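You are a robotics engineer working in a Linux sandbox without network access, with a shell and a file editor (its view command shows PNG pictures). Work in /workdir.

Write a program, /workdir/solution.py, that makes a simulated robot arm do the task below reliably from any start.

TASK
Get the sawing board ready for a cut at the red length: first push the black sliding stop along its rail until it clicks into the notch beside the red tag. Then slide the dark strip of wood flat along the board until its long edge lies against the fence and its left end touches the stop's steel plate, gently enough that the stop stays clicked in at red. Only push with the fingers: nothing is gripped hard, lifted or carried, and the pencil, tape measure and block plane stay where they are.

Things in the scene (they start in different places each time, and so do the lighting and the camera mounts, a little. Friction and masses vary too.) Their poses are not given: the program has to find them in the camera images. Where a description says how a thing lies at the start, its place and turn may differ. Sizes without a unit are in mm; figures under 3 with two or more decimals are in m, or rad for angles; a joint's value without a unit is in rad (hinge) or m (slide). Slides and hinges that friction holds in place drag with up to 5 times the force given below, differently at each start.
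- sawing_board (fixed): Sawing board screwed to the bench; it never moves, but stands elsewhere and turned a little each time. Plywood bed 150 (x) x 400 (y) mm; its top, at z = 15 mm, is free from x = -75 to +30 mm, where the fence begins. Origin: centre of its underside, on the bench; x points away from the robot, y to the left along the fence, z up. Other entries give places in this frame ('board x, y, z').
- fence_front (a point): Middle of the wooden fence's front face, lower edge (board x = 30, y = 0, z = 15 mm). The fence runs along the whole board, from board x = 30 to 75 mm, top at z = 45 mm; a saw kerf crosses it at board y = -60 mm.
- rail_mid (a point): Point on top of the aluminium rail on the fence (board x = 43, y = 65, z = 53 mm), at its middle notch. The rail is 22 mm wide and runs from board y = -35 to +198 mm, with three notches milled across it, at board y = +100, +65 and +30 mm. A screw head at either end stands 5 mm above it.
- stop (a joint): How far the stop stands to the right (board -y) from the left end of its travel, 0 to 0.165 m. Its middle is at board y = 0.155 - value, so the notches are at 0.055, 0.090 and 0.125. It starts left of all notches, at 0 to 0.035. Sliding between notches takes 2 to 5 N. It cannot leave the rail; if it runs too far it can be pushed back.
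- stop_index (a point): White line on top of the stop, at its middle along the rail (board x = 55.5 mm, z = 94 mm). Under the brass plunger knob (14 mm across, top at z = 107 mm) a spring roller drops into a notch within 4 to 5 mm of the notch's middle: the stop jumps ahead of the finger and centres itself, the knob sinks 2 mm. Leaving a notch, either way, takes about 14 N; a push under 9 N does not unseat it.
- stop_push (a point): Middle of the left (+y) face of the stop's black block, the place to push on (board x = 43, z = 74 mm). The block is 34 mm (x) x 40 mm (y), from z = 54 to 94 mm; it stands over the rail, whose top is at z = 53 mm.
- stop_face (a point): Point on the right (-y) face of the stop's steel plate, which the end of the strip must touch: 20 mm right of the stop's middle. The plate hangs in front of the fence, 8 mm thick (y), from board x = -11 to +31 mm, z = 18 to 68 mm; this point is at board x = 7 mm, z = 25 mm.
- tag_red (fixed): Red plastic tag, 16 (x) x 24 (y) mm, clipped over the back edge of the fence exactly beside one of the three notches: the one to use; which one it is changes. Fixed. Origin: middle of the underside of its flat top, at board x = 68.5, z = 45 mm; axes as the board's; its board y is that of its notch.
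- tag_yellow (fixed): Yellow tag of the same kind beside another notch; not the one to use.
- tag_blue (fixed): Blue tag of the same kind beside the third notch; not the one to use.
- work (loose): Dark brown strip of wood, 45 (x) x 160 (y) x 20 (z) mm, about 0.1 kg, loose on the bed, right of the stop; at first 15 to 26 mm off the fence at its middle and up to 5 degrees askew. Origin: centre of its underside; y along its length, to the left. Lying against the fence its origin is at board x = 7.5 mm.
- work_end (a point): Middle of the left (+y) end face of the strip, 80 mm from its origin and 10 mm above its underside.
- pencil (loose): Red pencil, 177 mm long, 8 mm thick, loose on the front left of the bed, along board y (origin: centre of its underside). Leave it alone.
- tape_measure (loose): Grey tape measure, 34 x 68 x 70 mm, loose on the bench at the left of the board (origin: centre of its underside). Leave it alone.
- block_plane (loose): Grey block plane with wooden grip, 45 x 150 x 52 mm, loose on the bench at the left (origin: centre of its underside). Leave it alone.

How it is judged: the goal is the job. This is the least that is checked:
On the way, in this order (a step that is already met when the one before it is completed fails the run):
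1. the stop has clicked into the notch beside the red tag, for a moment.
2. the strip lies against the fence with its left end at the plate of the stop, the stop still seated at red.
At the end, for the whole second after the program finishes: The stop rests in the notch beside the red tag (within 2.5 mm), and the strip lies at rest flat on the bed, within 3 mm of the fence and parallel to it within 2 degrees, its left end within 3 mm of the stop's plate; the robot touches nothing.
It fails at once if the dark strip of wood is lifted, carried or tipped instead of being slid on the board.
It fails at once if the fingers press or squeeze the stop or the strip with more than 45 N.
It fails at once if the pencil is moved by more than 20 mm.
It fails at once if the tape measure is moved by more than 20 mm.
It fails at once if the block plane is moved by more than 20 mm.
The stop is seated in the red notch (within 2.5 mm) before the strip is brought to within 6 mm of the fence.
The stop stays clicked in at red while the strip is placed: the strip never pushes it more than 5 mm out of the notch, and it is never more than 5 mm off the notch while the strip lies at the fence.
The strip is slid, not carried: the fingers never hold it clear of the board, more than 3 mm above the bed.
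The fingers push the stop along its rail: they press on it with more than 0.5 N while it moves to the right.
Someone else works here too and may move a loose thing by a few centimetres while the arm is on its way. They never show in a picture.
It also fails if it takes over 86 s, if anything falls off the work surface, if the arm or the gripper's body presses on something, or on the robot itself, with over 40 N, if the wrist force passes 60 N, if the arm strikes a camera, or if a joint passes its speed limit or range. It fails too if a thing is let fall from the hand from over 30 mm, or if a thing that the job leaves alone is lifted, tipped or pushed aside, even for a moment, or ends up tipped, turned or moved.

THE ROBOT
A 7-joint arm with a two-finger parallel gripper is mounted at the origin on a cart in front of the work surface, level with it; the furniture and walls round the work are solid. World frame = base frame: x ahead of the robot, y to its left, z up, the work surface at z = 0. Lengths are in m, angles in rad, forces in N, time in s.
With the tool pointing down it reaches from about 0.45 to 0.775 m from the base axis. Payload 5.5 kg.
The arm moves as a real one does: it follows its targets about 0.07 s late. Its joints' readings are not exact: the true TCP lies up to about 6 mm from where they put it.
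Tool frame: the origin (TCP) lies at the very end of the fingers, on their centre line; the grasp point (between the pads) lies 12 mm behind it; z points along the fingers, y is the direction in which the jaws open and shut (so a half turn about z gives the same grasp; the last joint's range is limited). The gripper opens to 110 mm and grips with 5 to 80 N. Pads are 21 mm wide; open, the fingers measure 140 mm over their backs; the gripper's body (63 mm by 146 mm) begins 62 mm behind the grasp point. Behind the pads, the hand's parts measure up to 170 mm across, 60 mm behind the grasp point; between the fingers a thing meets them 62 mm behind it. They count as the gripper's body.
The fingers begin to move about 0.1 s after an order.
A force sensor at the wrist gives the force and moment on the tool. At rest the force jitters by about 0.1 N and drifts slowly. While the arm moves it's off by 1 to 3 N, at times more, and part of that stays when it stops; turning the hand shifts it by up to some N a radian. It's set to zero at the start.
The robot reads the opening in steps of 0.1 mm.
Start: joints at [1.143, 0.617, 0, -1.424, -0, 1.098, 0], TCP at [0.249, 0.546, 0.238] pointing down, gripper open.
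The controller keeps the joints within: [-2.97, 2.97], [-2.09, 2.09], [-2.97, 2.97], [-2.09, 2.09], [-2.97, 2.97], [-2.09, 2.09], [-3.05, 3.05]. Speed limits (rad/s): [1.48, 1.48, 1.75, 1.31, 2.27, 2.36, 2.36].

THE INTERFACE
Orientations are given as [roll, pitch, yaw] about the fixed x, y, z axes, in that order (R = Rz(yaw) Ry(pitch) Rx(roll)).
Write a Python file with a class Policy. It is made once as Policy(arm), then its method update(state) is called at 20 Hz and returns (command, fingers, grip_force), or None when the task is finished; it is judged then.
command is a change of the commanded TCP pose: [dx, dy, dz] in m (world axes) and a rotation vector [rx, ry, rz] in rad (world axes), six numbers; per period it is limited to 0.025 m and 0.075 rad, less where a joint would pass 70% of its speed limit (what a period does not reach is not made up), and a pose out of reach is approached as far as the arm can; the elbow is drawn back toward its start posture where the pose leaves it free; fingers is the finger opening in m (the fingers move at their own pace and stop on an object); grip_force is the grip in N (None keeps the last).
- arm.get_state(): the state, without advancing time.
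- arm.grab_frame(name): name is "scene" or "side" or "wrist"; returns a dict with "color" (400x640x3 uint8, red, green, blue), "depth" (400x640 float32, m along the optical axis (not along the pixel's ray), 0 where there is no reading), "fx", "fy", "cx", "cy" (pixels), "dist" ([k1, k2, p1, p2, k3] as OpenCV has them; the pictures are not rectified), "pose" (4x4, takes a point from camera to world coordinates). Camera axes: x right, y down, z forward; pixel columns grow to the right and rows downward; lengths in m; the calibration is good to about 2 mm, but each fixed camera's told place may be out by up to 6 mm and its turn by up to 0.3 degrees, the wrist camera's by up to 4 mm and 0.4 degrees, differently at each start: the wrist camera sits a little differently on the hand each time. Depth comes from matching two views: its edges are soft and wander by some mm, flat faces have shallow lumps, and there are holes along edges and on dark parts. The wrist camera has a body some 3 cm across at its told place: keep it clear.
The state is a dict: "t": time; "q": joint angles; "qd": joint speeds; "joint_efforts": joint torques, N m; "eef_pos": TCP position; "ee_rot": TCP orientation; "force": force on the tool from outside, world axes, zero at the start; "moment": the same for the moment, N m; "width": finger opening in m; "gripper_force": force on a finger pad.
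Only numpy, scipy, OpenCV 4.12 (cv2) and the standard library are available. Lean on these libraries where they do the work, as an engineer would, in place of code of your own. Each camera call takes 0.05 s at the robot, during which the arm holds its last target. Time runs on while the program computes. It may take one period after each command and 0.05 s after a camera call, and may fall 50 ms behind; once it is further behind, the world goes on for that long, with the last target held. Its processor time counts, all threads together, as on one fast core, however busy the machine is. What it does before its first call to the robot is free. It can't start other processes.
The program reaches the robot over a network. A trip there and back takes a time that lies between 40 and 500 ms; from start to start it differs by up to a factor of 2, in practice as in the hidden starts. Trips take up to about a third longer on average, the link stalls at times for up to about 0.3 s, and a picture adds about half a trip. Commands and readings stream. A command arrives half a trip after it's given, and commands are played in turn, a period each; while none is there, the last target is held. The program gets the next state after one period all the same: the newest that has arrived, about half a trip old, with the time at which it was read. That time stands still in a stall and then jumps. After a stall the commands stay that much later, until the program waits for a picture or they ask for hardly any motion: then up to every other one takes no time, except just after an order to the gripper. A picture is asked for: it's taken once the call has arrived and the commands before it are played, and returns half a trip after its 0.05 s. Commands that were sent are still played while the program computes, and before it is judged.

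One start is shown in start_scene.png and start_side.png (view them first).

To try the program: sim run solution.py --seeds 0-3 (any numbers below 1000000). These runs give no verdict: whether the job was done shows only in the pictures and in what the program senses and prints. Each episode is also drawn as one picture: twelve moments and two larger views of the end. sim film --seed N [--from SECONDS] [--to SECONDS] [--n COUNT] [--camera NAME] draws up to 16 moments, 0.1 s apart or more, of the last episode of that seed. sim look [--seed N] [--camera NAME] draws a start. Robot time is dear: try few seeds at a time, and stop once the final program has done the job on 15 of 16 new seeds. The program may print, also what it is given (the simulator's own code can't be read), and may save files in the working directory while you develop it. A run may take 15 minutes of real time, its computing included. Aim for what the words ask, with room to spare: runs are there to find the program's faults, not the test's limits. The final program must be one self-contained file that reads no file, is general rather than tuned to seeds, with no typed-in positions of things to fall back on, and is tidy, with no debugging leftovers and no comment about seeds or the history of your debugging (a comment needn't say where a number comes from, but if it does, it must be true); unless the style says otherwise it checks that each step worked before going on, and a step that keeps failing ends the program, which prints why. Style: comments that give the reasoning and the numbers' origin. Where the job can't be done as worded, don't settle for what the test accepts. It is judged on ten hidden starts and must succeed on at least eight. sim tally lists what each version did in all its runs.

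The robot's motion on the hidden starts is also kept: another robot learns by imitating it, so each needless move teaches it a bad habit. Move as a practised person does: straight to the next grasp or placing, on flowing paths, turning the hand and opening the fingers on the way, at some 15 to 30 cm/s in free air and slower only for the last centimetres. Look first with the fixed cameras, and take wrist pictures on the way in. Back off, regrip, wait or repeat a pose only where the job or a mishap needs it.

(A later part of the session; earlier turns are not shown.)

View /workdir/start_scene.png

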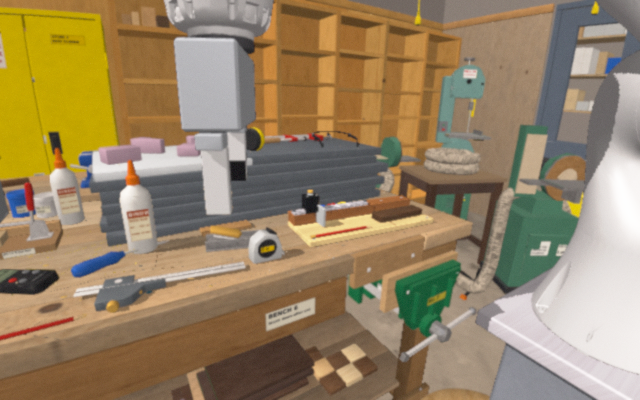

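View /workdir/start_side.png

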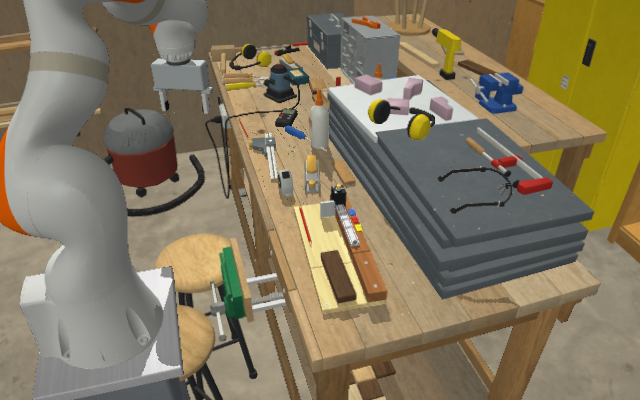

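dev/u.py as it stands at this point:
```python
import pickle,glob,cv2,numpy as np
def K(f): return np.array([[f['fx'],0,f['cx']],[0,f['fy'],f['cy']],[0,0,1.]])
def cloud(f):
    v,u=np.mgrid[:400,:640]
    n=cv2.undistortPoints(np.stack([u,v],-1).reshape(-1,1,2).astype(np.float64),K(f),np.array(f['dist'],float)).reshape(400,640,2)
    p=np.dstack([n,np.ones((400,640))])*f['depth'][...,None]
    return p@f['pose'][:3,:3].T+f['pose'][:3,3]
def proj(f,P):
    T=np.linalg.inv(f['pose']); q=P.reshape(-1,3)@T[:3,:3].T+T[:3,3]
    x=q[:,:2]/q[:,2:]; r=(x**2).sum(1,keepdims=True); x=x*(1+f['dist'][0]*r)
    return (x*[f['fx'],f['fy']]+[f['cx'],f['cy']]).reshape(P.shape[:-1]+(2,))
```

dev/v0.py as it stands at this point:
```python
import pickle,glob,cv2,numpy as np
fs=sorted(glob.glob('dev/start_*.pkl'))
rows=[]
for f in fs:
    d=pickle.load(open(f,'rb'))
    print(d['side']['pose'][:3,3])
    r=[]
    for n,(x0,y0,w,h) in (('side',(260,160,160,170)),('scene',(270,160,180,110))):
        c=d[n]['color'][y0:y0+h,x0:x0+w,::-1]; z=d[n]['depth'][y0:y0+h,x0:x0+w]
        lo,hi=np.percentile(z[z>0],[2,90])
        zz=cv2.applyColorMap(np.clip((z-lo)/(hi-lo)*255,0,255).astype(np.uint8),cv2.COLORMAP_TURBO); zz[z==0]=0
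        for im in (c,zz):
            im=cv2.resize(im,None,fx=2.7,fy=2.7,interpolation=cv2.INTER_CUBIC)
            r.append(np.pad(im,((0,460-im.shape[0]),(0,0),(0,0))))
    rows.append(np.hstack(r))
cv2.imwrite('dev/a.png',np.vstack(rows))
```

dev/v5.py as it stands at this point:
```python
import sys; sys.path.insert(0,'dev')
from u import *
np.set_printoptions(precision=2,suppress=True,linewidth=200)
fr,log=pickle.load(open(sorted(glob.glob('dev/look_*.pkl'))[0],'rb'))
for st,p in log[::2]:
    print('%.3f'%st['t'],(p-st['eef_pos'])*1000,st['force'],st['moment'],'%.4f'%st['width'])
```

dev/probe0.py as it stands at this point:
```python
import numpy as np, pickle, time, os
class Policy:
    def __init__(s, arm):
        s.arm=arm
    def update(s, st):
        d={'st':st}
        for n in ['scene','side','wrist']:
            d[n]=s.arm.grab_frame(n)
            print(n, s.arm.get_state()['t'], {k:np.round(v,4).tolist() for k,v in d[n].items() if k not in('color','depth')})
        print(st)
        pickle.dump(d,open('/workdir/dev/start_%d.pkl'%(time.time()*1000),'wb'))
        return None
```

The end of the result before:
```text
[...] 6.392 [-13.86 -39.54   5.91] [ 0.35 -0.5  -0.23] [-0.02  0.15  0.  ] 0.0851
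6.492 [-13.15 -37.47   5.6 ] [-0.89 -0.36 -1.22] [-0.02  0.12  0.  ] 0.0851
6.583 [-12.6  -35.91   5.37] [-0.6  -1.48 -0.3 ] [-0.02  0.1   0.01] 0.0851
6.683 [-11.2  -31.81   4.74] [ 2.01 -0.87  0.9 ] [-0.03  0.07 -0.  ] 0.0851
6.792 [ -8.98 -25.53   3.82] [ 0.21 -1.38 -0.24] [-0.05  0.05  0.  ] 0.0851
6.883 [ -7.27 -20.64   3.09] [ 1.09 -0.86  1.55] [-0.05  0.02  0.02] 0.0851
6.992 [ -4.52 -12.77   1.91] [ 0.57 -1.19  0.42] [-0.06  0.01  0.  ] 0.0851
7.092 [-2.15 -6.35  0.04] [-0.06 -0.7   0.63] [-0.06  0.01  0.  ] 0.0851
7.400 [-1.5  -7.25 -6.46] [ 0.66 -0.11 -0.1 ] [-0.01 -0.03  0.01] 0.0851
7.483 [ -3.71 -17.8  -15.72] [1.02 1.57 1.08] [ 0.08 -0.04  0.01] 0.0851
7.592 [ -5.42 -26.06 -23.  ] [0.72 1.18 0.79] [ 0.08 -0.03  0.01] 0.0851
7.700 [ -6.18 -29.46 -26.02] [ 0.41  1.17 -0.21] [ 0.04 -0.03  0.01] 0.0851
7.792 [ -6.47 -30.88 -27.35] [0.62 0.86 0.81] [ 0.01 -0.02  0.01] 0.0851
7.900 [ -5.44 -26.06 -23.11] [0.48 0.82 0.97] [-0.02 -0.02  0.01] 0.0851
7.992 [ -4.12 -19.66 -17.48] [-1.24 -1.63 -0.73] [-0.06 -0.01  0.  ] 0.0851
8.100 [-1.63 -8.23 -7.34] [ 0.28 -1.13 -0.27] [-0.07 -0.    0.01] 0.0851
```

```bash
cd /workdir; cat > solution.py <<'E'
"""Set the sawing board's stop at the red notch, then slide the strip to fence and stop.

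The side camera finds the board roughly; the wrist camera, calibrated against the fingers it
sees, measures board, stop and strip on the way in. The shut fingers push the stop. The open
fingers then cup the strip's front right corner (one on the long edge, one on the end) and slide
it home in one stroke, finding the last millimetres by touch.

Units are m, rad, N, s. "Board" coordinates are those of the task description.
"""
import itertools

import cv2
import numpy as np
from scipy.ndimage import gaussian_filter1d, map_coordinates
from scipy.optimize import least_squares
from scipy.spatial.transform import Rotation

# ---- Sizes from the task description, board coordinates ----
BED_Z, BOARD_END = 0.015, 0.200
FENCE_FRONT, FENCE_BACK, FENCE_Z = 0.030, 0.075, 0.045
RAIL_X, RAIL_BACK, RAIL_END, RAIL_Z = 0.043, 0.054, -0.035, 0.053
NOTCHES = (0.100, 0.065, 0.030)
TAG_X, TAG_HALF = 0.0685, 0.012
TAG_Z = 0.047                       # underside at 45 mm, plus about 2 mm of plastic
STOP_HALF, INDEX_X, STOP_Z, KNOB_Z = 0.020, 0.0555, 0.094, 0.107
STOP_TRAVEL = (-0.010, 0.155)       # of its middle
STRIP_HALF_X, STRIP_HALF_Y, STRIP_Z = 0.0225, 0.080, 0.035
FINGER_HALF, FINGER_THICK = 0.0105, 0.015
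PERIOD = 0.05

# ---- How the hand is held ----
# Jaws lie along the board, which keeps the wide side of the hand away from whatever stands behind
# the fence. The wrist camera is then on the far side; leaning the hand back by the camera's own
# tilt keeps it over the fence, looking straight down.
STOP_LEAN = np.radians(15)
STOP_PUSH_Z = 0.072                 # mid-height of the block, 14 mm above the rail's screw heads
# Turned by CUP_TURN and opened to CUP_WIDTH, one pad's edge meets the strip's long side at its
# middle (82 mm from the end) and the other meets the end 17 mm in. That is 5 mm on the robot's
# side of the centre line, so pushing there swings the leading end toward the fence.
CUP_TURN, CUP_WIDTH = np.radians(12), 0.084
CUP_Z = 0.0255                      # overlaps the strip by 9 mm, yet passes above the 8 mm pencil

# ---- Speeds and forces ----
FREE_SPEED, FREE_ACCEL, TURN_SPEED = 0.28, 0.6, 1.0
PUSH_SPEED, CREEP_SPEED = 0.05, 0.005
TOUCH_FORCE = 2.0                   # above the strip's friction, far below the 9 N the notch holds
BUMP_FORCE = 10.0                   # well above the sensor's error in motion
STOP_FORCE_LIMIT = 38.0             # under the 45 N allowed

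SEATED, PLACED = 0.0015, 0.002      # accepted errors, inside the 2.5 and 3 mm that the task allows
TRIES = 3


class Failure(Exception):
    """A step cannot be completed; the message says why."""


class Frame:
    """An upright frame: an origin and a turn about z, given in its parent frame."""

    def __init__(self, origin, yaw):
        self.origin, self.yaw = np.array(origin, float), float(yaw)
        self.rot = Rotation.from_euler("z", self.yaw)
        self.matrix = self.rot.as_matrix()

    def outer(self, points):
        return np.asarray(points) @ self.matrix.T + self.origin

    def inner(self, points):
        return (np.asarray(points) - self.origin) @ self.matrix

    def child(self, origin, yaw):
        return Frame(self.outer(origin), self.yaw + yaw)


class Picture:
    """One camera frame with its point cloud in world coordinates."""

    def __init__(self, frame, shift=(0.0, 0.0, 0.0)):
        self.color, self.depth = frame["color"], frame["depth"]
        self.lens = np.array([[frame["fx"], 0, frame["cx"]], [0, frame["fy"], frame["cy"]], [0, 0, 1]])
        self.dist = np.asarray(frame["dist"], float)
        self.rot = frame["pose"][:3, :3]
        self.eye = frame["pose"][:3, 3] + self.rot @ shift

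    def rays(self, rows, cols):
        """World directions of pixels, scaled to unit depth."""
        pixels = np.stack([cols, rows], -1).astype(float).reshape(-1, 1, 2)
        flat = cv2.undistortPoints(pixels, self.lens, self.dist).reshape(-1, 2)
        return flat @ self.rot[:, :2].T + self.rot[:, 2]

    def points(self, rows, cols):
        return self.eye + self.rays(rows, cols) * self.depth[rows, cols, None]

    def cloud(self, stride=3):
        rows, cols = np.nonzero(self.depth[::stride, ::stride])
        return self.points(rows * stride, cols * stride)

    def sample(self, image, points, order=1):
        """Values of an image at world points; NaN outside the picture."""
        local = (points - self.eye) @ self.rot
        flat = local[..., :2] / local[..., 2:]
        r2 = (flat ** 2).sum(-1, keepdims=True)
        pixels = flat * (1 + r2 * (self.dist[0] + r2 * self.dist[1])) * self.lens[[0, 1], [0, 1]] + self.lens[:2, 2]
        return map_coordinates(image, [pixels[..., 1], pixels[..., 0]], order=order, cval=np.nan)

    def unhidden(self, points):
        """Whether world points lie in the picture with nothing in front of them."""
        seen = self.sample(self.depth, points, order=0)
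        return (seen == 0) | (seen > (points - self.eye) @ self.rot[:, 2] - 0.012)

    def redness(self):
        """Log of red over green, which the arm's shadow hardly changes."""
        return cv2.log((self.color[..., 0] + np.float32(4)) / (self.color[..., 1] + np.float32(4)))

    def darkness(self):
        return -cv2.log(cv2.cvtColor(self.color, cv2.COLOR_RGB2GRAY) + np.float32(4))


# ---------------------------------------------------------------- perception

def find_board_roughly(picture):
    """The board's frame and the tags' colours from left to right, from the row of three tags."""
    hue, sat, val = cv2.split(cv2.cvtColor(picture.color, cv2.COLOR_RGB2HSV))
    masks = {"red": ((hue < 6) | (hue > 170)) & (sat > 130),
             "yellow": (hue > 21) & (hue < 36) & (sat > 160),
             "blue": (hue > 98) & (hue < 125) & (sat > 110)}
    blobs = []
    for name, mask in masks.items():
        mask &= (val > 50) & (picture.depth > 0)
        rows, cols = np.nonzero(mask)
        points = picture.points(rows, cols)
        level = (abs(points[:, 2] - TAG_Z) < 0.025) & (np.hypot(points[:, 0], points[:, 1]) < 0.9)
        mask[rows[~level], cols[~level]] = False
        _, labels = cv2.connectedComponents(mask.astype(np.uint8))
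        labels = labels[rows, cols]
        blobs.append([(name, np.median(points[labels == k], axis=0))
                      for k in np.unique(labels[level]) if np.count_nonzero(labels == k) >= 5])

    def misfit(row):
        left, middle, right = (centre for _, centre in row)
        return abs(np.linalg.norm(left - right) - (NOTCHES[0] - NOTCHES[2])) \
            + np.linalg.norm((left + right) / 2 - middle)

    rows = [sorted(three, key=lambda blob: -blob[1][1]) for three in itertools.product(*blobs)]
    row = min(rows, key=misfit, default=None)
    if row is None or misfit(row) > 0.02:
        return None
    centres = np.array([centre for _, centre in row])
    along = centres[0] - centres[2]
    turned = Frame(centres.mean(axis=0), np.arctan2(-along[0], along[1]))
    return turned.child((-TAG_X, -NOTCHES[1], -TAG_Z), 0), [name for name, _ in row]


def calibrate_wrist_camera(picture, tcp, rot, width):
    """The shift (camera axes) that puts the open fingers, as seen, where the robot has them."""
    near = ((picture.depth > 0) & (picture.depth < 0.17)).astype(np.uint8)
    rows, cols = np.nonzero(cv2.morphologyEx(near, cv2.MORPH_OPEN, np.ones((3, 3), np.uint8)))
    tool = rot.as_matrix()
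    points = (picture.points(rows, cols) - tcp) @ tool
    face = (abs(points[:, 0] + FINGER_HALF) < 0.006) & (abs(points[:, 2] + 0.02) < 0.012) \
        & (abs(abs(points[:, 1]) - width / 2 - FINGER_THICK / 2) < 0.006)
    if face.sum() < 200:
        raise Failure("the wrist camera does not see the fingers")
    face_x = np.median(points[face, 0])
    # Depth is smeared at edges, so the outline is taken where the rays meet the fingers' flat face.
    eye, rays = (picture.eye - tcp) @ tool, picture.rays(rows, cols) @ tool
    with np.errstate(divide="ignore", invalid="ignore"):
        flat = eye + rays * ((face_x - eye[0]) / rays[:, :1])
    backs, tips = [], []
    for side in (-1, 1):
        finger = flat[(side * flat[:, 1] > width / 4) & (abs(flat[:, 2]) < 0.02)]
        beside_tip = finger[abs(finger[:, 2] + 0.009) < 0.004]
        back = side * np.percentile(side * beside_tip[:, 1], 98)
        backs.append(back)
        tips.append(np.percentile(finger[abs(side * (back - finger[:, 1]) - 0.006) < 0.004, 2], 98))
    shift = -np.array([face_x + FINGER_HALF, np.mean(backs), np.mean(tips)])
    return picture.rot.T @ tool @ shift


def fit_edges(picture, image, frame, edges, reach, least_step):
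    """Move a frame (x, y, yaw) until its edges lie on the steps in an image.

    An edge is (start, end, outward normal, z of top, z of foot, sign); the image falls going outward
    if sign is +1. Returns the new frame and the number of probes that agree with it, across x and y.
    """
    pitch = 0.00025
    across = np.arange(-reach - 0.002, reach + 0.002, pitch)
    eye = frame.inner(picture.eye)
    places, normals, offsets = [], [], []
    for start, end, normal, top, foot, sign in edges:
        start, end, normal = np.array(start), np.array(end), np.array([*normal, 0.0])
        length = np.linalg.norm(end - start)
        count = max(2, round(length / 0.006))
        # Where the side face is in view, the outline is at its foot.
        z = foot if (eye[:2] - start) @ normal[:2] > 0 else top
        line = np.linspace([*start, z], [*end, z], count * 6).reshape(count, 6, 3)
        probes = frame.outer(line[:, :, None] + across[:, None] * normal)
        profiles = picture.sample(image, probes).mean(axis=1)
        falls = -sign * gaussian_filter1d(profiles, 2.5, axis=1, order=1, mode="nearest")
        centres = line.mean(axis=1)
        brow = frame.outer(np.column_stack([centres[:, :2], np.full(count, top)]))
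        for centre, fall, clear in zip(centres, np.nan_to_num(falls), picture.unhidden(brow)):
            k = 8 + np.argmax(fall[8:-8])
            peak = np.maximum(fall[k - 6:k + 7], 0)
            if clear and peak.sum() > least_step:
                places.append(centre)
                normals.append(normal)
                offsets.append(np.average(across[k - 6:k + 7], weights=peak ** 2))
    if not offsets:
        return frame, (0, 0)
    places, normals, offsets = np.array(places), np.array(normals), np.array(offsets)
    model = np.column_stack([normals[:, :2], np.cross(places, normals)[:, 2]])
    move = np.zeros(3)
    for scale in (reach / 3, 0.0004):
        move = least_squares(lambda m: (model @ m - offsets) / scale, move, lambda m: model / scale,
                             loss="cauchy", x_scale=(0.001, 0.001, 0.01)).x
    agree = abs(model @ move - offsets) < 0.001
    return frame.child((move[0], move[1], 0), move[2]), tuple(abs(normals[agree, :2]).sum(axis=0))


def level_board(picture, board):
    """Correct the board's height from the depth of the bed and the fence's top."""
    x, y, z = board.inner(picture.cloud(5)).T
    on_bed = (x > -0.05) & (x < FENCE_FRONT - 0.01) & (abs(z - BED_Z) < 0.012)
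    on_fence = (x > RAIL_BACK + 0.004) & (x < FENCE_BACK - 0.004) & (abs(z - FENCE_Z) < 0.012)
    errors = (z - np.where(on_bed, BED_Z, FENCE_Z))[(on_bed | on_fence) & (abs(y) < BOARD_END - 0.015)]
    return board.child((0, 0, np.median(errors)), 0) if len(errors) > 50 else board


def find_board(picture, board, colours, reach):
    """Refine the board's frame on the orange fence's outline; None if it does not fit."""
    outline = [
        ((FENCE_BACK, -0.195), (FENCE_BACK, NOTCHES[2] - 0.02), (1, 0), FENCE_Z, BED_Z, 1),
        ((FENCE_BACK, NOTCHES[0] + 0.02), (FENCE_BACK, 0.195), (1, 0), FENCE_Z, BED_Z, 1),
        ((FENCE_FRONT, -0.195), (FENCE_FRONT, RAIL_END - 0.005), (-1, 0), FENCE_Z, BED_Z, 1),
        ((RAIL_BACK, RAIL_END + 0.01), (RAIL_BACK, 0.185), (1, 0), RAIL_Z, FENCE_Z, -1),
        ((RAIL_BACK + 0.003, BOARD_END), (FENCE_BACK - 0.003, BOARD_END), (0, 1), FENCE_Z, BED_Z, 1),
        ((FENCE_FRONT + 0.004, -BOARD_END), (FENCE_BACK - 0.004, -BOARD_END), (0, -1), FENCE_Z, BED_Z, 1)]
    # The tags repeat every 35 mm, so they are used only once the fit is close.
    tags = [((TAG_X - 0.005, y + side * TAG_HALF), (TAG_X + 0.004, y + side * TAG_HALF), (0, side),
             TAG_Z, FENCE_Z, 1 if colour == "red" else -1)
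            for y, colour in zip(NOTCHES, colours) for side in (-1, 1)]
    image = picture.redness()
    if reach > 0.003:
        board, _ = fit_edges(picture, image, level_board(picture, board), outline, reach, 0.1)
    board, (across, along) = fit_edges(picture, image, level_board(picture, board), outline + tags, 0.003, 0.1)
    return board if across >= 8 and along >= 3 else None


def find_stop(picture, board):
    """Board y of the stop's middle, from the white line on its black top; None if not seen."""
    x, y, z = board.inner(picture.cloud()).T
    top = (abs(x - RAIL_X) < 0.015) & (z > STOP_Z - 0.005) & (z < KNOB_Z + 0.004) \
        & (y > STOP_TRAVEL[0] - STOP_HALF) & (y < STOP_TRAVEL[1] + STOP_HALF)
    if top.sum() < 20:
        return None
    ys = np.median(y[top]) + np.arange(-0.016, 0.016, 0.0002)
    grid = np.stack(np.meshgrid(INDEX_X + np.linspace(-0.002, 0.003, 8), ys, [STOP_Z]), -1)[:, :, 0]
    grey = cv2.cvtColor(picture.color, cv2.COLOR_RGB2GRAY).astype(np.float32)
    profile = np.median(picture.sample(grey, board.outer(grid)), axis=1)
    if np.isnan(profile).mean() > 0.4:
        return None
    dark = np.nanmedian(profile)
    profile = np.nan_to_num(profile - dark)
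    # A thin line is much brighter than what lies 3 mm to either side of it.
    ridge = profile[15:-15] - np.maximum(profile[:-30], profile[30:])
    k = 15 + np.argmax(ridge)
    if ridge.max() < max(15, 0.7 * dark):
        return None
    return np.average(ys[k - 12:k + 13], weights=np.maximum(profile[k - 12:k + 13] - profile[k] / 3, 0))


def find_strip(picture, board):
    """The strip's frame in board coordinates; None if it is not seen."""
    points = board.inner(picture.cloud())
    x, y, z = points.T
    top = points[(abs(z - STRIP_Z) < 0.004) & (x > -0.12) & (x < FENCE_FRONT - 0.002) & (abs(y) < 0.27), :2]
    # The largest patch at the strip's height; 4 mm cells bridge the holes in the depth.
    cells = ((top + (0.12, 0.27)) / 0.004).astype(int)
    grid = np.zeros((40, 136), np.uint8)
    grid[cells[:, 0], cells[:, 1]] = 1
    grid = cv2.morphologyEx(grid, cv2.MORPH_CLOSE, np.ones((3, 3), np.uint8))
    grid = cv2.morphologyEx(grid, cv2.MORPH_OPEN, np.ones((5, 5), np.uint8))
    count, labels, stats, _ = cv2.connectedComponentsWithStats(grid)
    if count < 2:
        return None
    top = top[labels[cells[:, 0], cells[:, 1]] == 1 + np.argmax(stats[1:, cv2.CC_STAT_AREA])]
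    corners = cv2.boxPoints(cv2.minAreaRect(top.astype(np.float32))).astype(float)
    along = max(corners[1] - corners[0], corners[2] - corners[1], key=np.linalg.norm)
    if abs(np.linalg.norm(along) - 2 * STRIP_HALF_Y) > 0.015:
        return None
    strip = board.child((*corners.mean(axis=0), 0), np.arctan(-along[0] / along[1]))
    a, b = STRIP_HALF_X, STRIP_HALF_Y
    edges = [((s * a, 0.005 - b), (s * a, b - 0.005), (s, 0), STRIP_Z, BED_Z, 1) for s in (-1, 1)] \
        + [((0.004 - a, s * b), (a - 0.004, s * b), (0, s), STRIP_Z, BED_Z, 1) for s in (-1, 1)]
    image = picture.darkness()
    for reach in (0.005, 0.002):
        strip, (across, lengthwise) = fit_edges(picture, image, strip, edges, reach, 0.3)
    if across < 8 or lengthwise < 3:
        return None
    return Frame(board.inner(strip.origin), strip.yaw - board.yaw)
E
cat > dev/v6.py <<'E'
import sys,time; sys.path[:0]=['dev','.']
from u import *
from solution import *
np.set_printoptions(precision=2,suppress=True,linewidth=200)
S=sorted(glob.glob('dev/start_*.pkl')); sh=[]
for fn in S:
    d=pickle.load(open(fn,'rb')); st=d['st']
    t=time.process_time(); b,c=find_board_roughly(Picture(d['side'])); t1=time.process_time()
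    s=calibrate_wrist_camera(Picture(d['wrist']),st['eef_pos'],Rotation.from_euler('xyz',st['ee_rot']),st['width']); sh.append(s)
    print(b.origin*1000,np.degrees(b.yaw),c,s*1000,t1-t,time.process_time()-t1)
for fn,s in zip(sorted(glob.glob('dev/look_*.pkl')),sh):
    fr,log=pickle.load(open(fn,'rb'))
    b,c=find_board_roughly(Picture(fr[0]))
    for i in (1,2,5,6,7):
        p=Picture(fr[i],s); t=time.process_time()
        b2=find_board(p,b,c,.015 if i==1 else .006)
        if b2 is None: print(i,'none'); continue
        b=b2; t1=time.process_time(); y=find_stop(p,b); t2=time.process_time(); w=find_strip(p,b)
        print(i,b.origin*1000,'%.2f'%np.degrees(b.yaw),y and round(y*1000,2),w and (w.origin*1000,round(np.degrees(w.yaw),2)),np.array([t1-t,t2-t1,time.process_time()-t2])*1000)
E
python3 dev/v6.py
```

```text
[513.99  17.58  -7.54] -5.32964012449031 ['yellow', 'red', 'blue'] [-0.65 -0.92  3.21] 0.04011025700000004 0.02660526399999985
[557.91 113.33  -4.96] 4.252209858819368 ['red', 'blue', 'yellow'] [ 3.31 -0.24  2.32] 0.026658527000000154 0.029738528999999847
[562.64 137.79  -0.99] -5.223846032828844 ['blue', 'red', 'yellow'] [ 0.62 -1.34  1.45] 0.019103603000000025 0.015658428999999918
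[591.78  88.12  -9.03] 0.9433048963761398 ['blue', 'yellow', 'red'] [0.39 1.21 3.51] 0.025292174000000056 0.020738616000000043
1 [519.41  12.8    0.53] -4.50 135.7 None [50.71  8.72  7.65]
2 [519.44  12.8    0.54] -4.50 135.67 None [36.6   8.45  7.46]
5 [519.91  11.87   0.7 ] -4.49 135.95 None [35.23  8.63  6.53]
6 [516.68  12.31   1.51] -4.69 None (array([ -14.98, -100.1 ,    0.  ]), np.float64(-3.97)) [48.34  8.27 30.3 ]
7 [516.16  12.92   1.2 ] -4.75 None (array([ -13.85, -105.45,    0.  ]), np.float64(-3.7)) [36.42  6.11 32.49]
1 [558.43 117.87   1.79] 6.07 147.76 None [47.92  8.08  5.17]
2 [558.51 117.87   1.81] 6.07 147.75 None [29.19  7.8   5.79]
5 [558.92 117.35   2.02] 6.10 147.85 None [34.06  8.36  5.59]
6 [556.13 117.33   2.13] 5.95 None (array([ -26.95, -107.66,    0.  ]), np.float64(-0.12)) [38.61  5.98 29.67]
7 [555.49 117.42   1.82] 5.95 None (array([ -27.15, -111.66,    0.  ]), np.float64(-0.04)) [34.    6.06 28.72]
```

```bash
cd /workdir; cat > dev/viz.py <<'E'
import sys; sys.path[:0]=['/workdir/dev','/workdir']
from u import *
from solution import *
def px(p,P):
    l=(np.array(P)-p.eye)@p.rot; f=l[...,:2]/l[...,2:]; r2=(f**2).sum(-1,keepdims=True)
    return f*(1+r2*p.dist[0])*p.lens[[0,1],[0,1]]+p.lens[:2,2]
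def overlay(p,b,stop=None,strip=None,colours=None,k=3):
    im=(255*(p.color[...,::-1]/255.)**.6).astype(np.uint8); im=cv2.resize(im,None,fx=k,fy=k,interpolation=cv2.INTER_CUBIC)
    def line(F,a,c,col):
        Q=F.outer(np.linspace(a,c,max(3,int(np.linalg.norm(np.subtract(a,c))/.003))))
        for q in (px(p,Q)+.5)*k-.5:
            if abs(q).max()<5000: cv2.circle(im,(int(round(q[0])),int(round(q[1]))),1,col,-1)
    def rect(F,x0,x1,y0,y1,z,col):
        c=[(x0,y0,z),(x1,y0,z),(x1,y1,z),(x0,y1,z)]
        for i in range(4): line(F,c[i],c[(i+1)%4],col)
    rect(b,.03,.075,-.2,.2,.045,(0,255,0)); rect(b,.032,.054,-.035,.198,.053,(255,0,0)); rect(b,-.075,.075,-.2,.2,.015,(255,255,0))
    line(b,(-.075,-.06,.015),(.03,-.06,.015),(0,0,255))
    for y in NOTCHES: rect(b,.0605,.0765,y-.012,y+.012,.047,(255,0,255))
    if stop: rect(b,.026,.06,stop-.02,stop+.02,.094,(0,255,255)); line(b,(.026,stop,.094),(.07,stop,.094),(0,0,255)); rect(b,-.011,.031,stop-.02,stop-.012,.068,(0,255,255))
    if strip:
        F=b.child(strip.origin,strip.yaw); rect(F,-.0225,.0225,-.08,.08,.035,(0,255,0)); rect(F,-.0225,.0225,-.08,.08,.015,(0,0,255))
    return im
E
cat > dev/v7.py <<'E'
import sys; sys.path[:0]=['dev','.']
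from viz import *
d=pickle.load(open(sorted(glob.glob('dev/start_*.pkl'))[1],'rb')); st=d['st']
s=calibrate_wrist_camera(Picture(d['wrist']),st['eef_pos'],Rotation.from_euler('xyz',st['ee_rot']),st['width'])
fr,log=pickle.load(open(sorted(glob.glob('dev/look_*.pkl'))[1],'rb'))
b,c=find_board_roughly(Picture(fr[0]))
for i in (2,5,6,7):
    p=Picture(fr[i],s); b=find_board(p,b,c,.015)
    cv2.imwrite('dev/o%d.png'%i,overlay(p,b,find_stop(p,b),find_strip(p,b)))
E
python3 dev/v7.py
```

View /workdir/dev/o2.png

View /workdir/dev/o6.png

View /workdir/dev/o7.png

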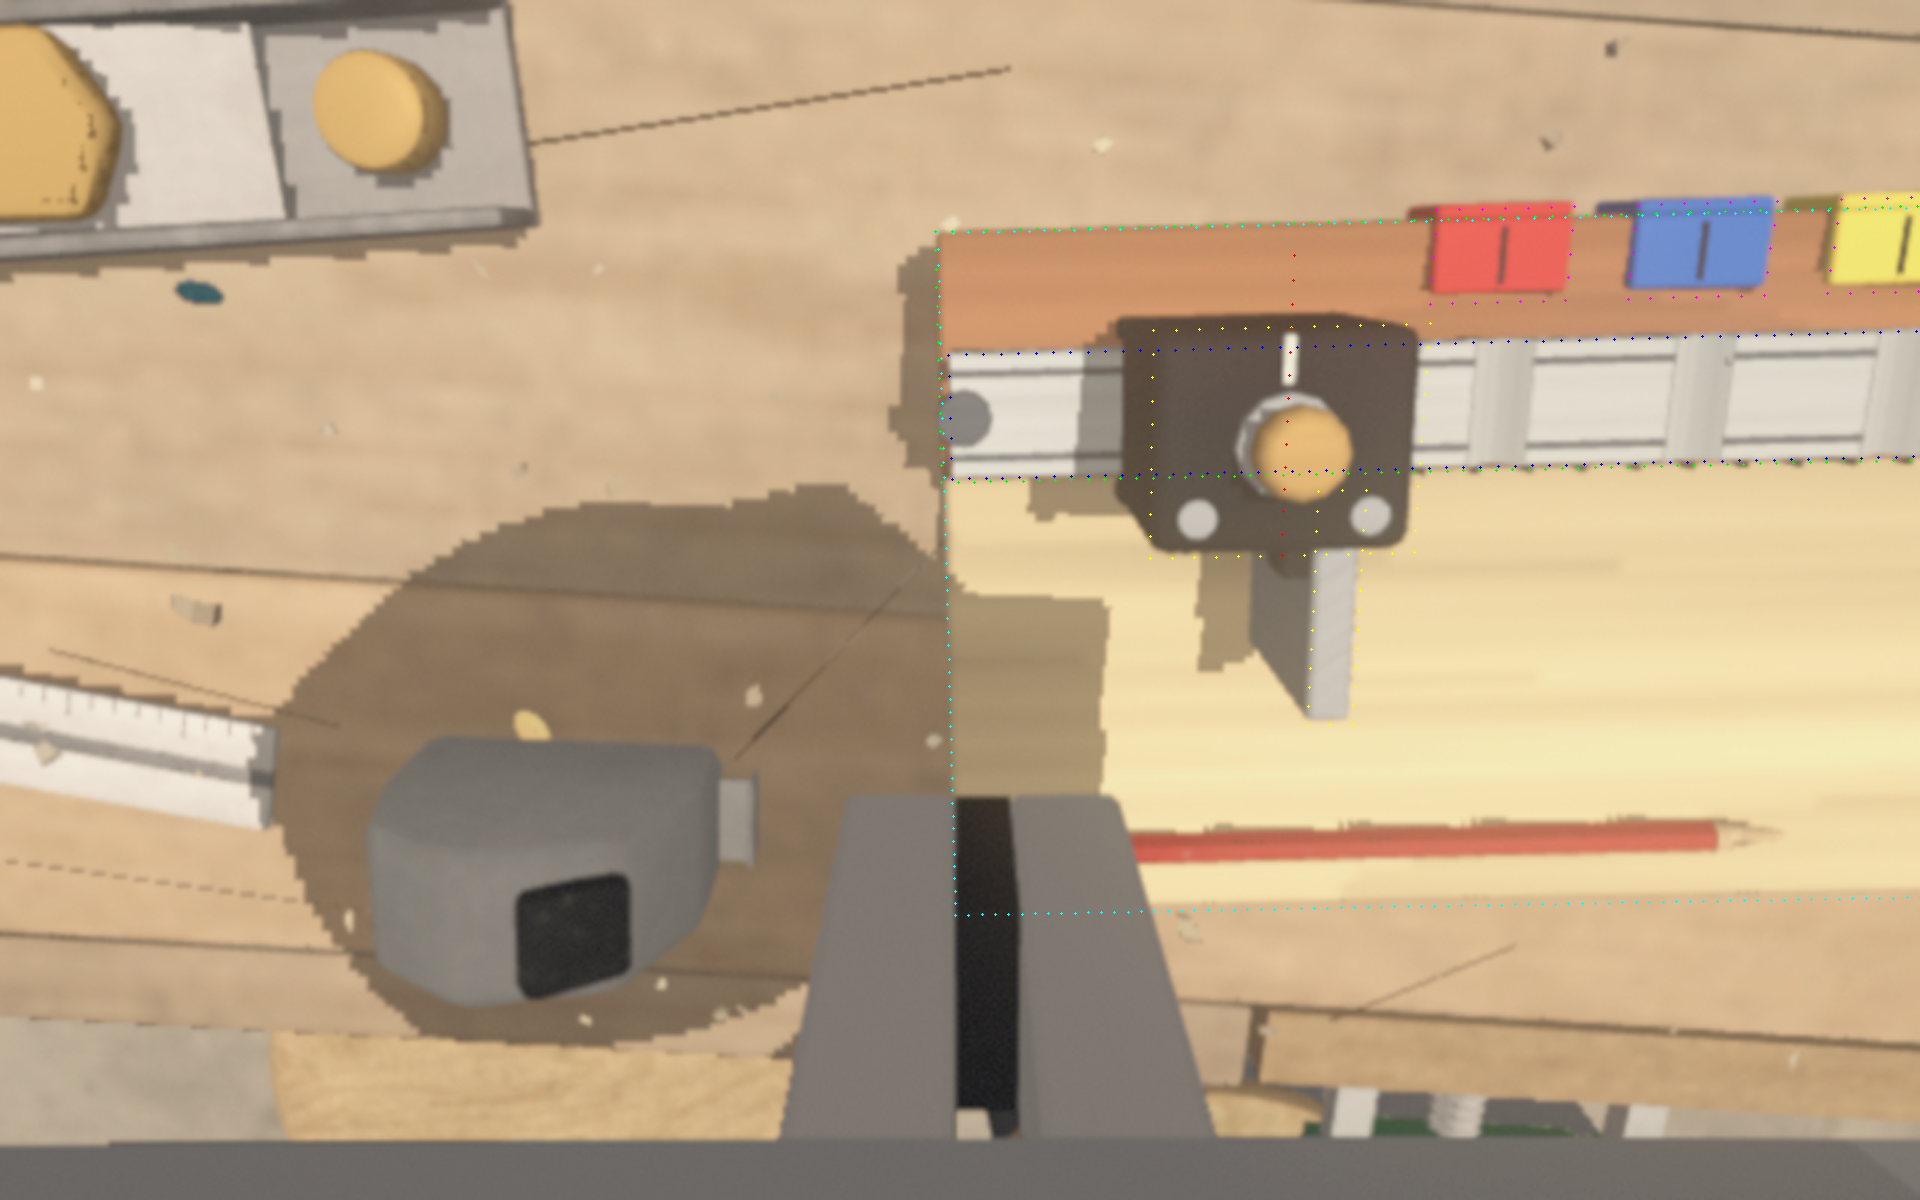

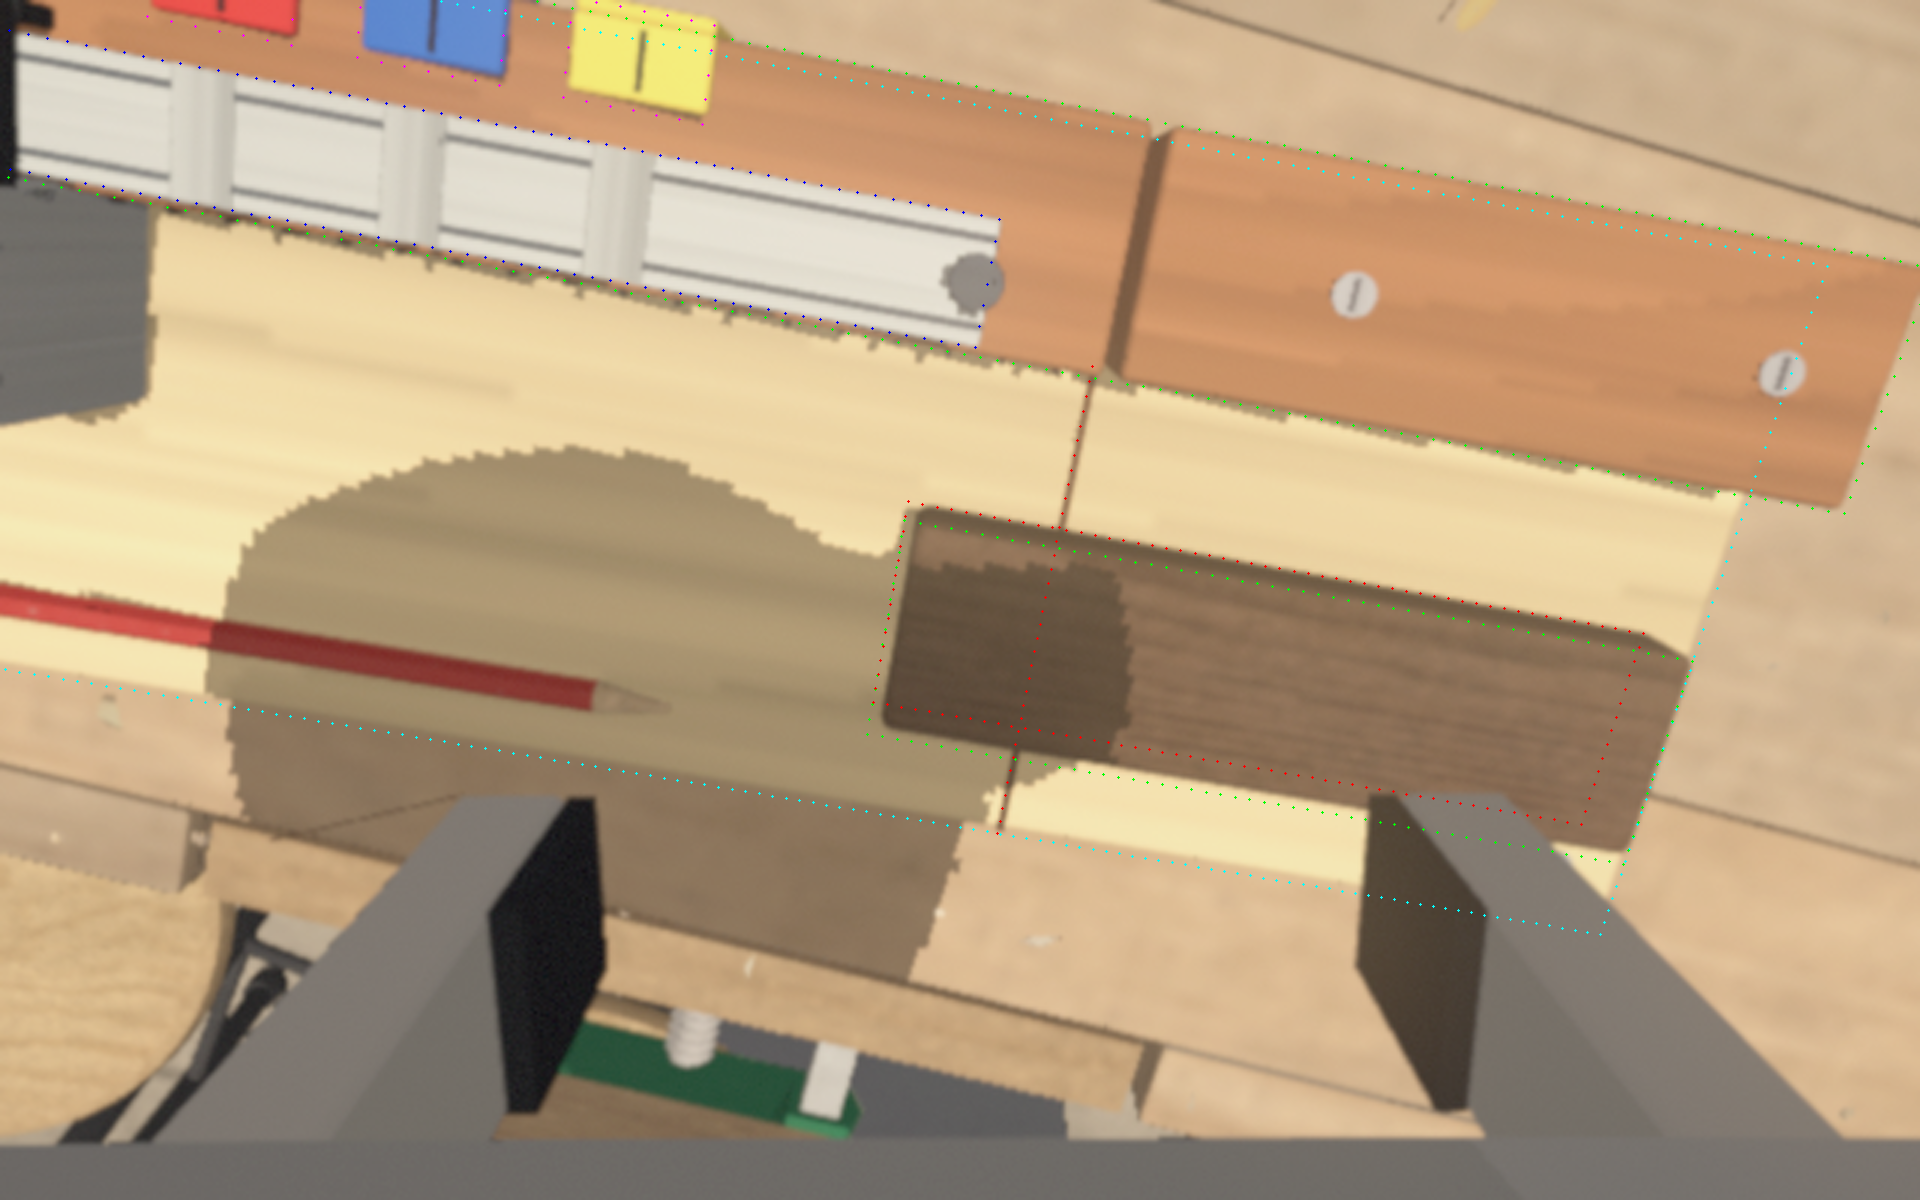

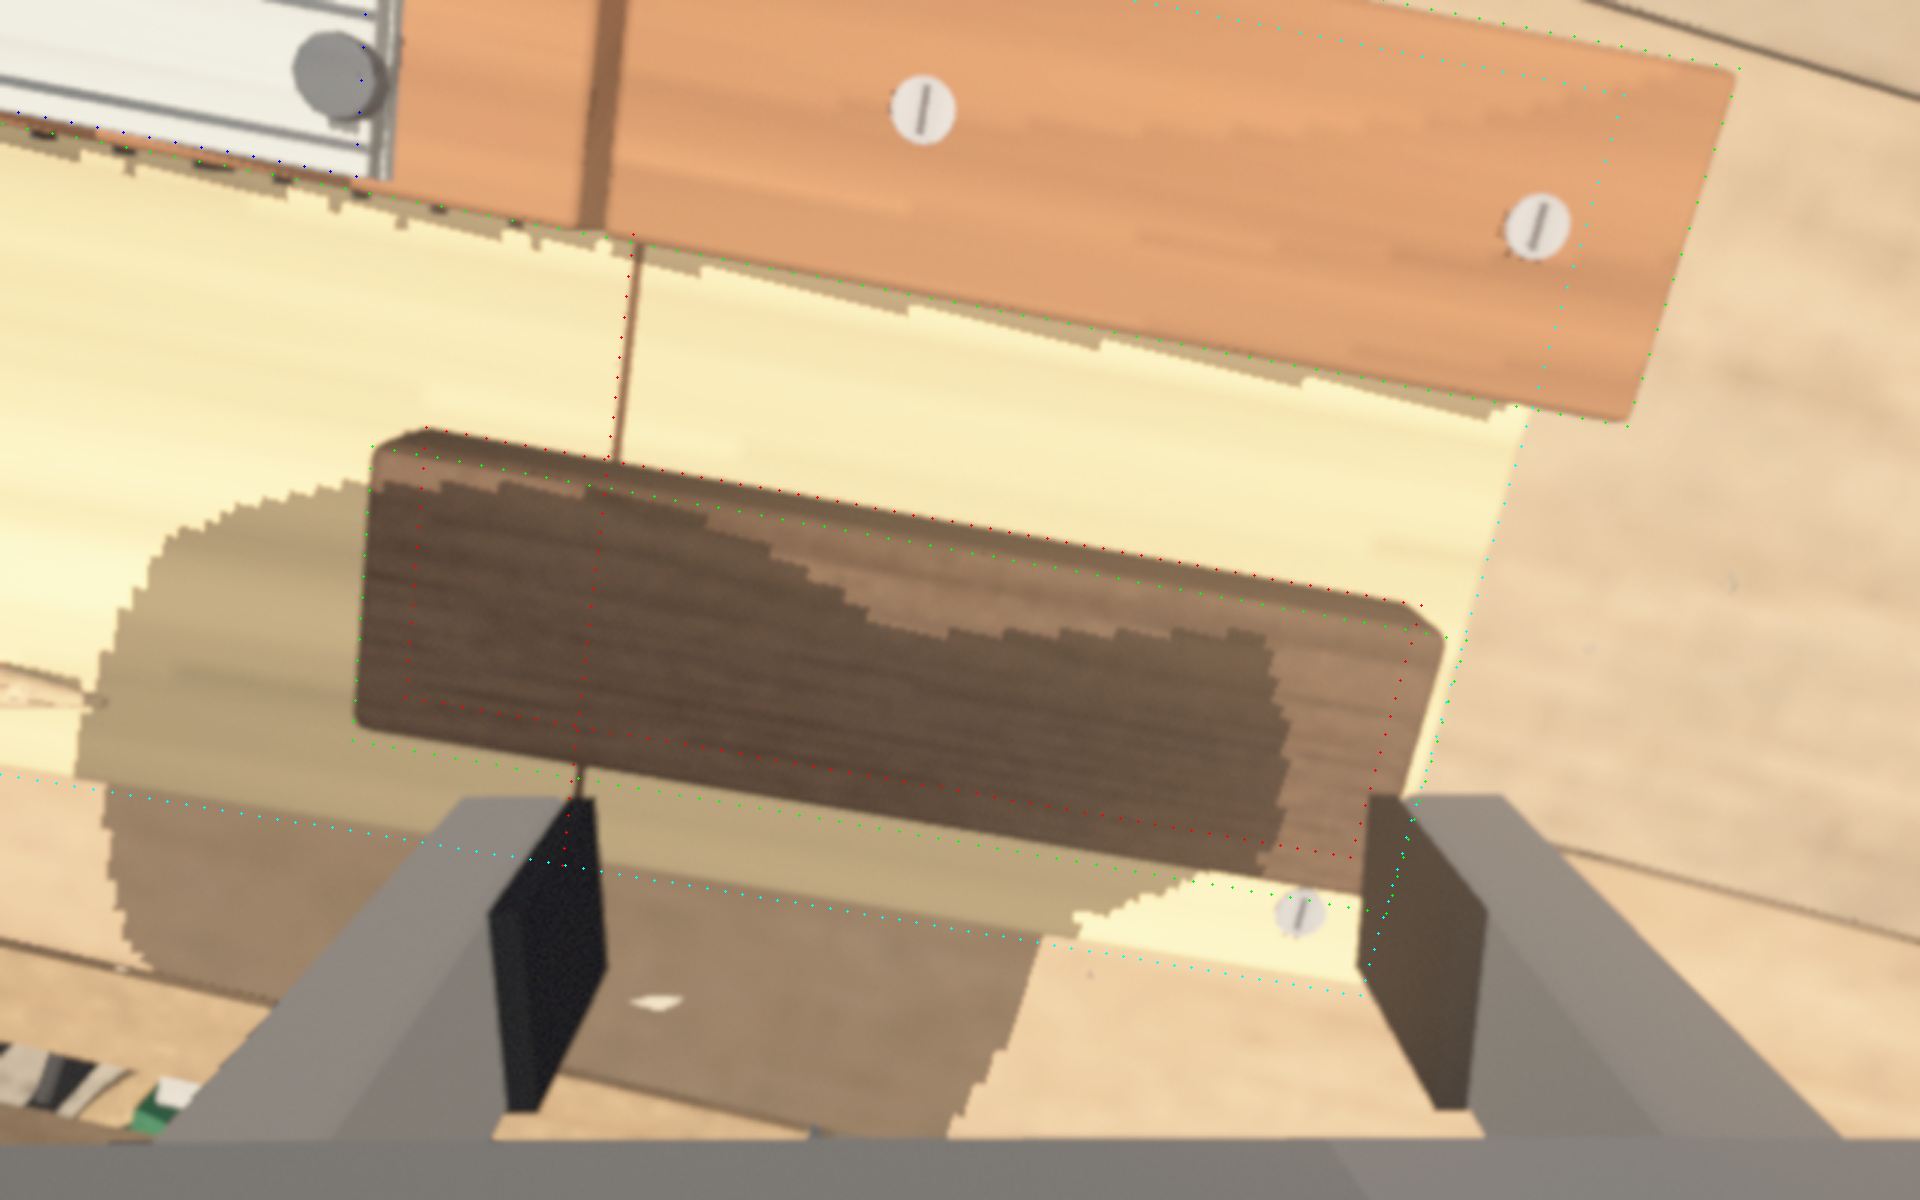

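```bash
cd /workdir; cat > dev/v8.py <<'E'
import sys; sys.path[:0]=['dev','.']
from viz import *
np.set_printoptions(precision=2,suppress=True,linewidth=200)
def prof(p,F,img,c,d,along,R=.006):
    s=np.arange(-R,R,.0001); P=np.array(c)+s[:,None,None]*np.array(d)+np.linspace(-1,1,15)[None,:,None]*np.array(along)
    return s,p.sample(img,F.outer(P)).mean(1)
def dark(*a):
    s,v=prof(*a,R=.004); 
    if np.isnan(v).any(): return np.nan
    v=np.median(v)-v; w=np.maximum(v-v.max()/2,0); return 1000*(s*w).sum()/w.sum()
def step(*a):
    s,v=prof(*a); 
    if np.isnan(v).any(): return np.nan
    g=gaussian_filter1d(v,4,order=1); return 1000*s[np.argmax(g)]
for k in (0,1):
  d=pickle.load(open(sorted(glob.glob('dev/start_*.pkl'))[k],'rb')); st=d['st']
  s=calibrate_wrist_camera(Picture(d['wrist']),st['eef_pos'],Rotation.from_euler('xyz',st['ee_rot']),st['width'])
  fr,log=pickle.load(open(sorted(glob.glob('dev/look_*.pkl'))[k],'rb'))
  b,c=find_board_roughly(Picture(fr[0]))
  for i in (2,5,6,7):
    p=Picture(fr[i],s); b=find_board(p,b,c,.015); g=cv2.cvtColor(p.color,cv2.COLOR_RGB2GRAY).astype(np.float32)
    print(k,i,'eye',b.inner(p.eye)*1000,'tags',np.array([dark(p,b,g,(.068,y,.047),(0,1,0),(.002,0,0)) for y in NOTCHES]),'kerf %.2f'%dark(p,b,g,(.018,-.06,.015),(0,1,0),(.004,0,0)))
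    Q=b.inner(p.cloud(1)); x,y,z=Q.T
    def pl(m):
        if m.sum()<100: return None
        A=np.c_[np.ones(m.sum()),Q[m,:2]-Q[m,:2].mean(0)]; r=least_squares(lambda c:A@c-z[m],[np.median(z[m]),0,0],loss='cauchy',f_scale=.0005).x
        return np.array([r[0]*1000,np.degrees(r[1]),np.degrees(r[2])])
    print('    bench',pl((abs(z)<.005)&(x>-.1)),'bed',pl((abs(z-.015)<.004)&(abs(y)<.19)&(x>-.07)&(x<.025)),'fence',pl((abs(z-.045)<.003)&(x>.057)&(x<.072)&((y<.01)|(y>.12))),'rail',pl((abs(z-.053)<.003)&(abs(x-.043)<.008)),'tag',pl((abs(z-.047)<.004)&(abs(x-.069)<.004)&(abs((y-.03+.0175)%.035-.0175)<.008)&(abs(y-.065)<.05)),'stop',pl((abs(z-.094)<.003)&(abs(x-.043)<.015)))
    w=find_strip(p,b)
    if w:
        F=b.child(w.origin,w.yaw); L=F.inner(p.cloud(1)); m=(abs(L[:,0])<.018)&(abs(L[:,1])<.075)&(L[:,2]<.05)
        print('   strip top',np.median(L[m,2])*1000,w.origin*1000,'left %.2f right %.2f front %.2f back(foot) %.2f'%(step(p,F,g,(0,.08,.035),(0,1,0),(.01,0,0)),step(p,F,g,(.008,-.08,.035),(0,-1,0),(.008,0,0)),step(p,F,g,(-.0225,.02,.035),(-1,0,0),(0,.02,0)),step(p,F,g,(.0225,-.03,.015),(1,0,0),(0,.02,0))))
        t=L[(abs(L[:,2]-.035)<.004)&(abs(L[:,0])<.03)&(abs(L[:,1])<.09)]; print('   depth extents',np.percentile(t[:,:2],[.2,99.8],axis=0).T.ravel()*1000)
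E
python3 dev/v8.py
```

```text
0 2 eye [ 63.44 208.37 293.84] tags [-0.32 -0.2    nan] kerf nan
    bench [1.51 0.35 0.56] bed [14.79  0.26  0.51] fence [45.78  0.42  0.39] rail [53.13  0.47  0.55] tag [48.08  0.52  0.47] stop [94.33 -0.07  0.13]
0 5 eye [ 70.14 209.24 272.54] tags [-0.12 -0.16   nan] kerf nan
    bench [1.2  0.26 0.36] bed [14.76  0.3   0.37] fence [45.52  0.11  0.24] rail [53.08 -0.15  0.45] tag [48.01  0.76  0.43] stop [94.11 -0.12  0.05]
0 6 eye [ 43.68 -16.51 292.81] tags [  nan   nan -0.15] kerf -1.62
    bench [-0.75  0.33  0.29] bed [14.88  0.19  0.36] fence [44.46  0.42  0.34] rail [53.07 -0.14  0.28] tag [48.37 -0.04  0.34] stop [92.79  0.36 21.69]
   strip top 34.10071646066525 [ -15.03 -100.07    0.  ] left -2.00 right 0.10 front -1.40 back(foot) 0.10
   depth extents [-21.44  22.77 -80.88  76.81]
0 7 eye [ 34.56 -96.38 224.52] tags [nan nan nan] kerf -1.44
    bench [-1.16  0.06 -0.21] bed [14.89  0.22  0.31] fence [44.63  0.14  0.31] rail [53.26 -0.58  0.11] tag None stop None
   strip top 34.572773638847586 [ -13.85 -105.45    0.  ] left 0.00 right -2.80 front -0.10 back(foot) -1.50
   depth extents [-23.14  21.35 -77.04  79.68]
1 2 eye [ 72.49 195.51 293.61] tags [-0.2 -0.2  nan] kerf nan
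    bench [0.83 0.27 0.25] bed [14.82  0.2   0.26] fence [45.49  0.05  0.15] rail [52.94  0.21  0.41] tag [48.12  0.72  0.23] stop [94.19  0.1  -0.06]
1 5 eye [ 79.19 195.87 272.15] tags [-0.25 -0.29   nan] kerf nan
    bench [0.55 0.26 0.12] bed [14.83  0.33  0.17] fence [45.25  0.08  0.05] rail [52.86  0.16  0.23] tag [48.06 -0.2   0.12] stop [93.94  0.11 -0.2 ]
1 6 eye [ 48.23 -29.33 293.23] tags [  nan -0.22 -0.34] kerf -0.35
    bench [-0.27  0.25  0.13] bed [14.89  0.21  0.13] fence [44.92  0.16  0.11] rail [53.02 -0.04  0.02] tag [48.24 -0.35  0.02] stop None
   strip top 34.52593418520615 [ -26.95 -107.66    0.  ] left -2.00 right 0.10 front -2.00 back(foot) 0.20
   depth extents [-21.13  23.48 -80.25  77.03]
1 7 eye [  37.21 -108.57  224.91] tags [nan nan nan] kerf -1.11
    bench [-0.32  0.25  0.09] bed [14.9   0.26  0.09] fence [45.05  0.15  0.13] rail [53.09 -0.04 -0.3 ] tag None stop None
   strip top 34.68152062736002 [ -27.15 -111.66    0.  ] left 0.10 right -2.80 front -2.00 back(foot) 0.10
   depth extents [-21.44  23.46 -76.64  80.16]
```

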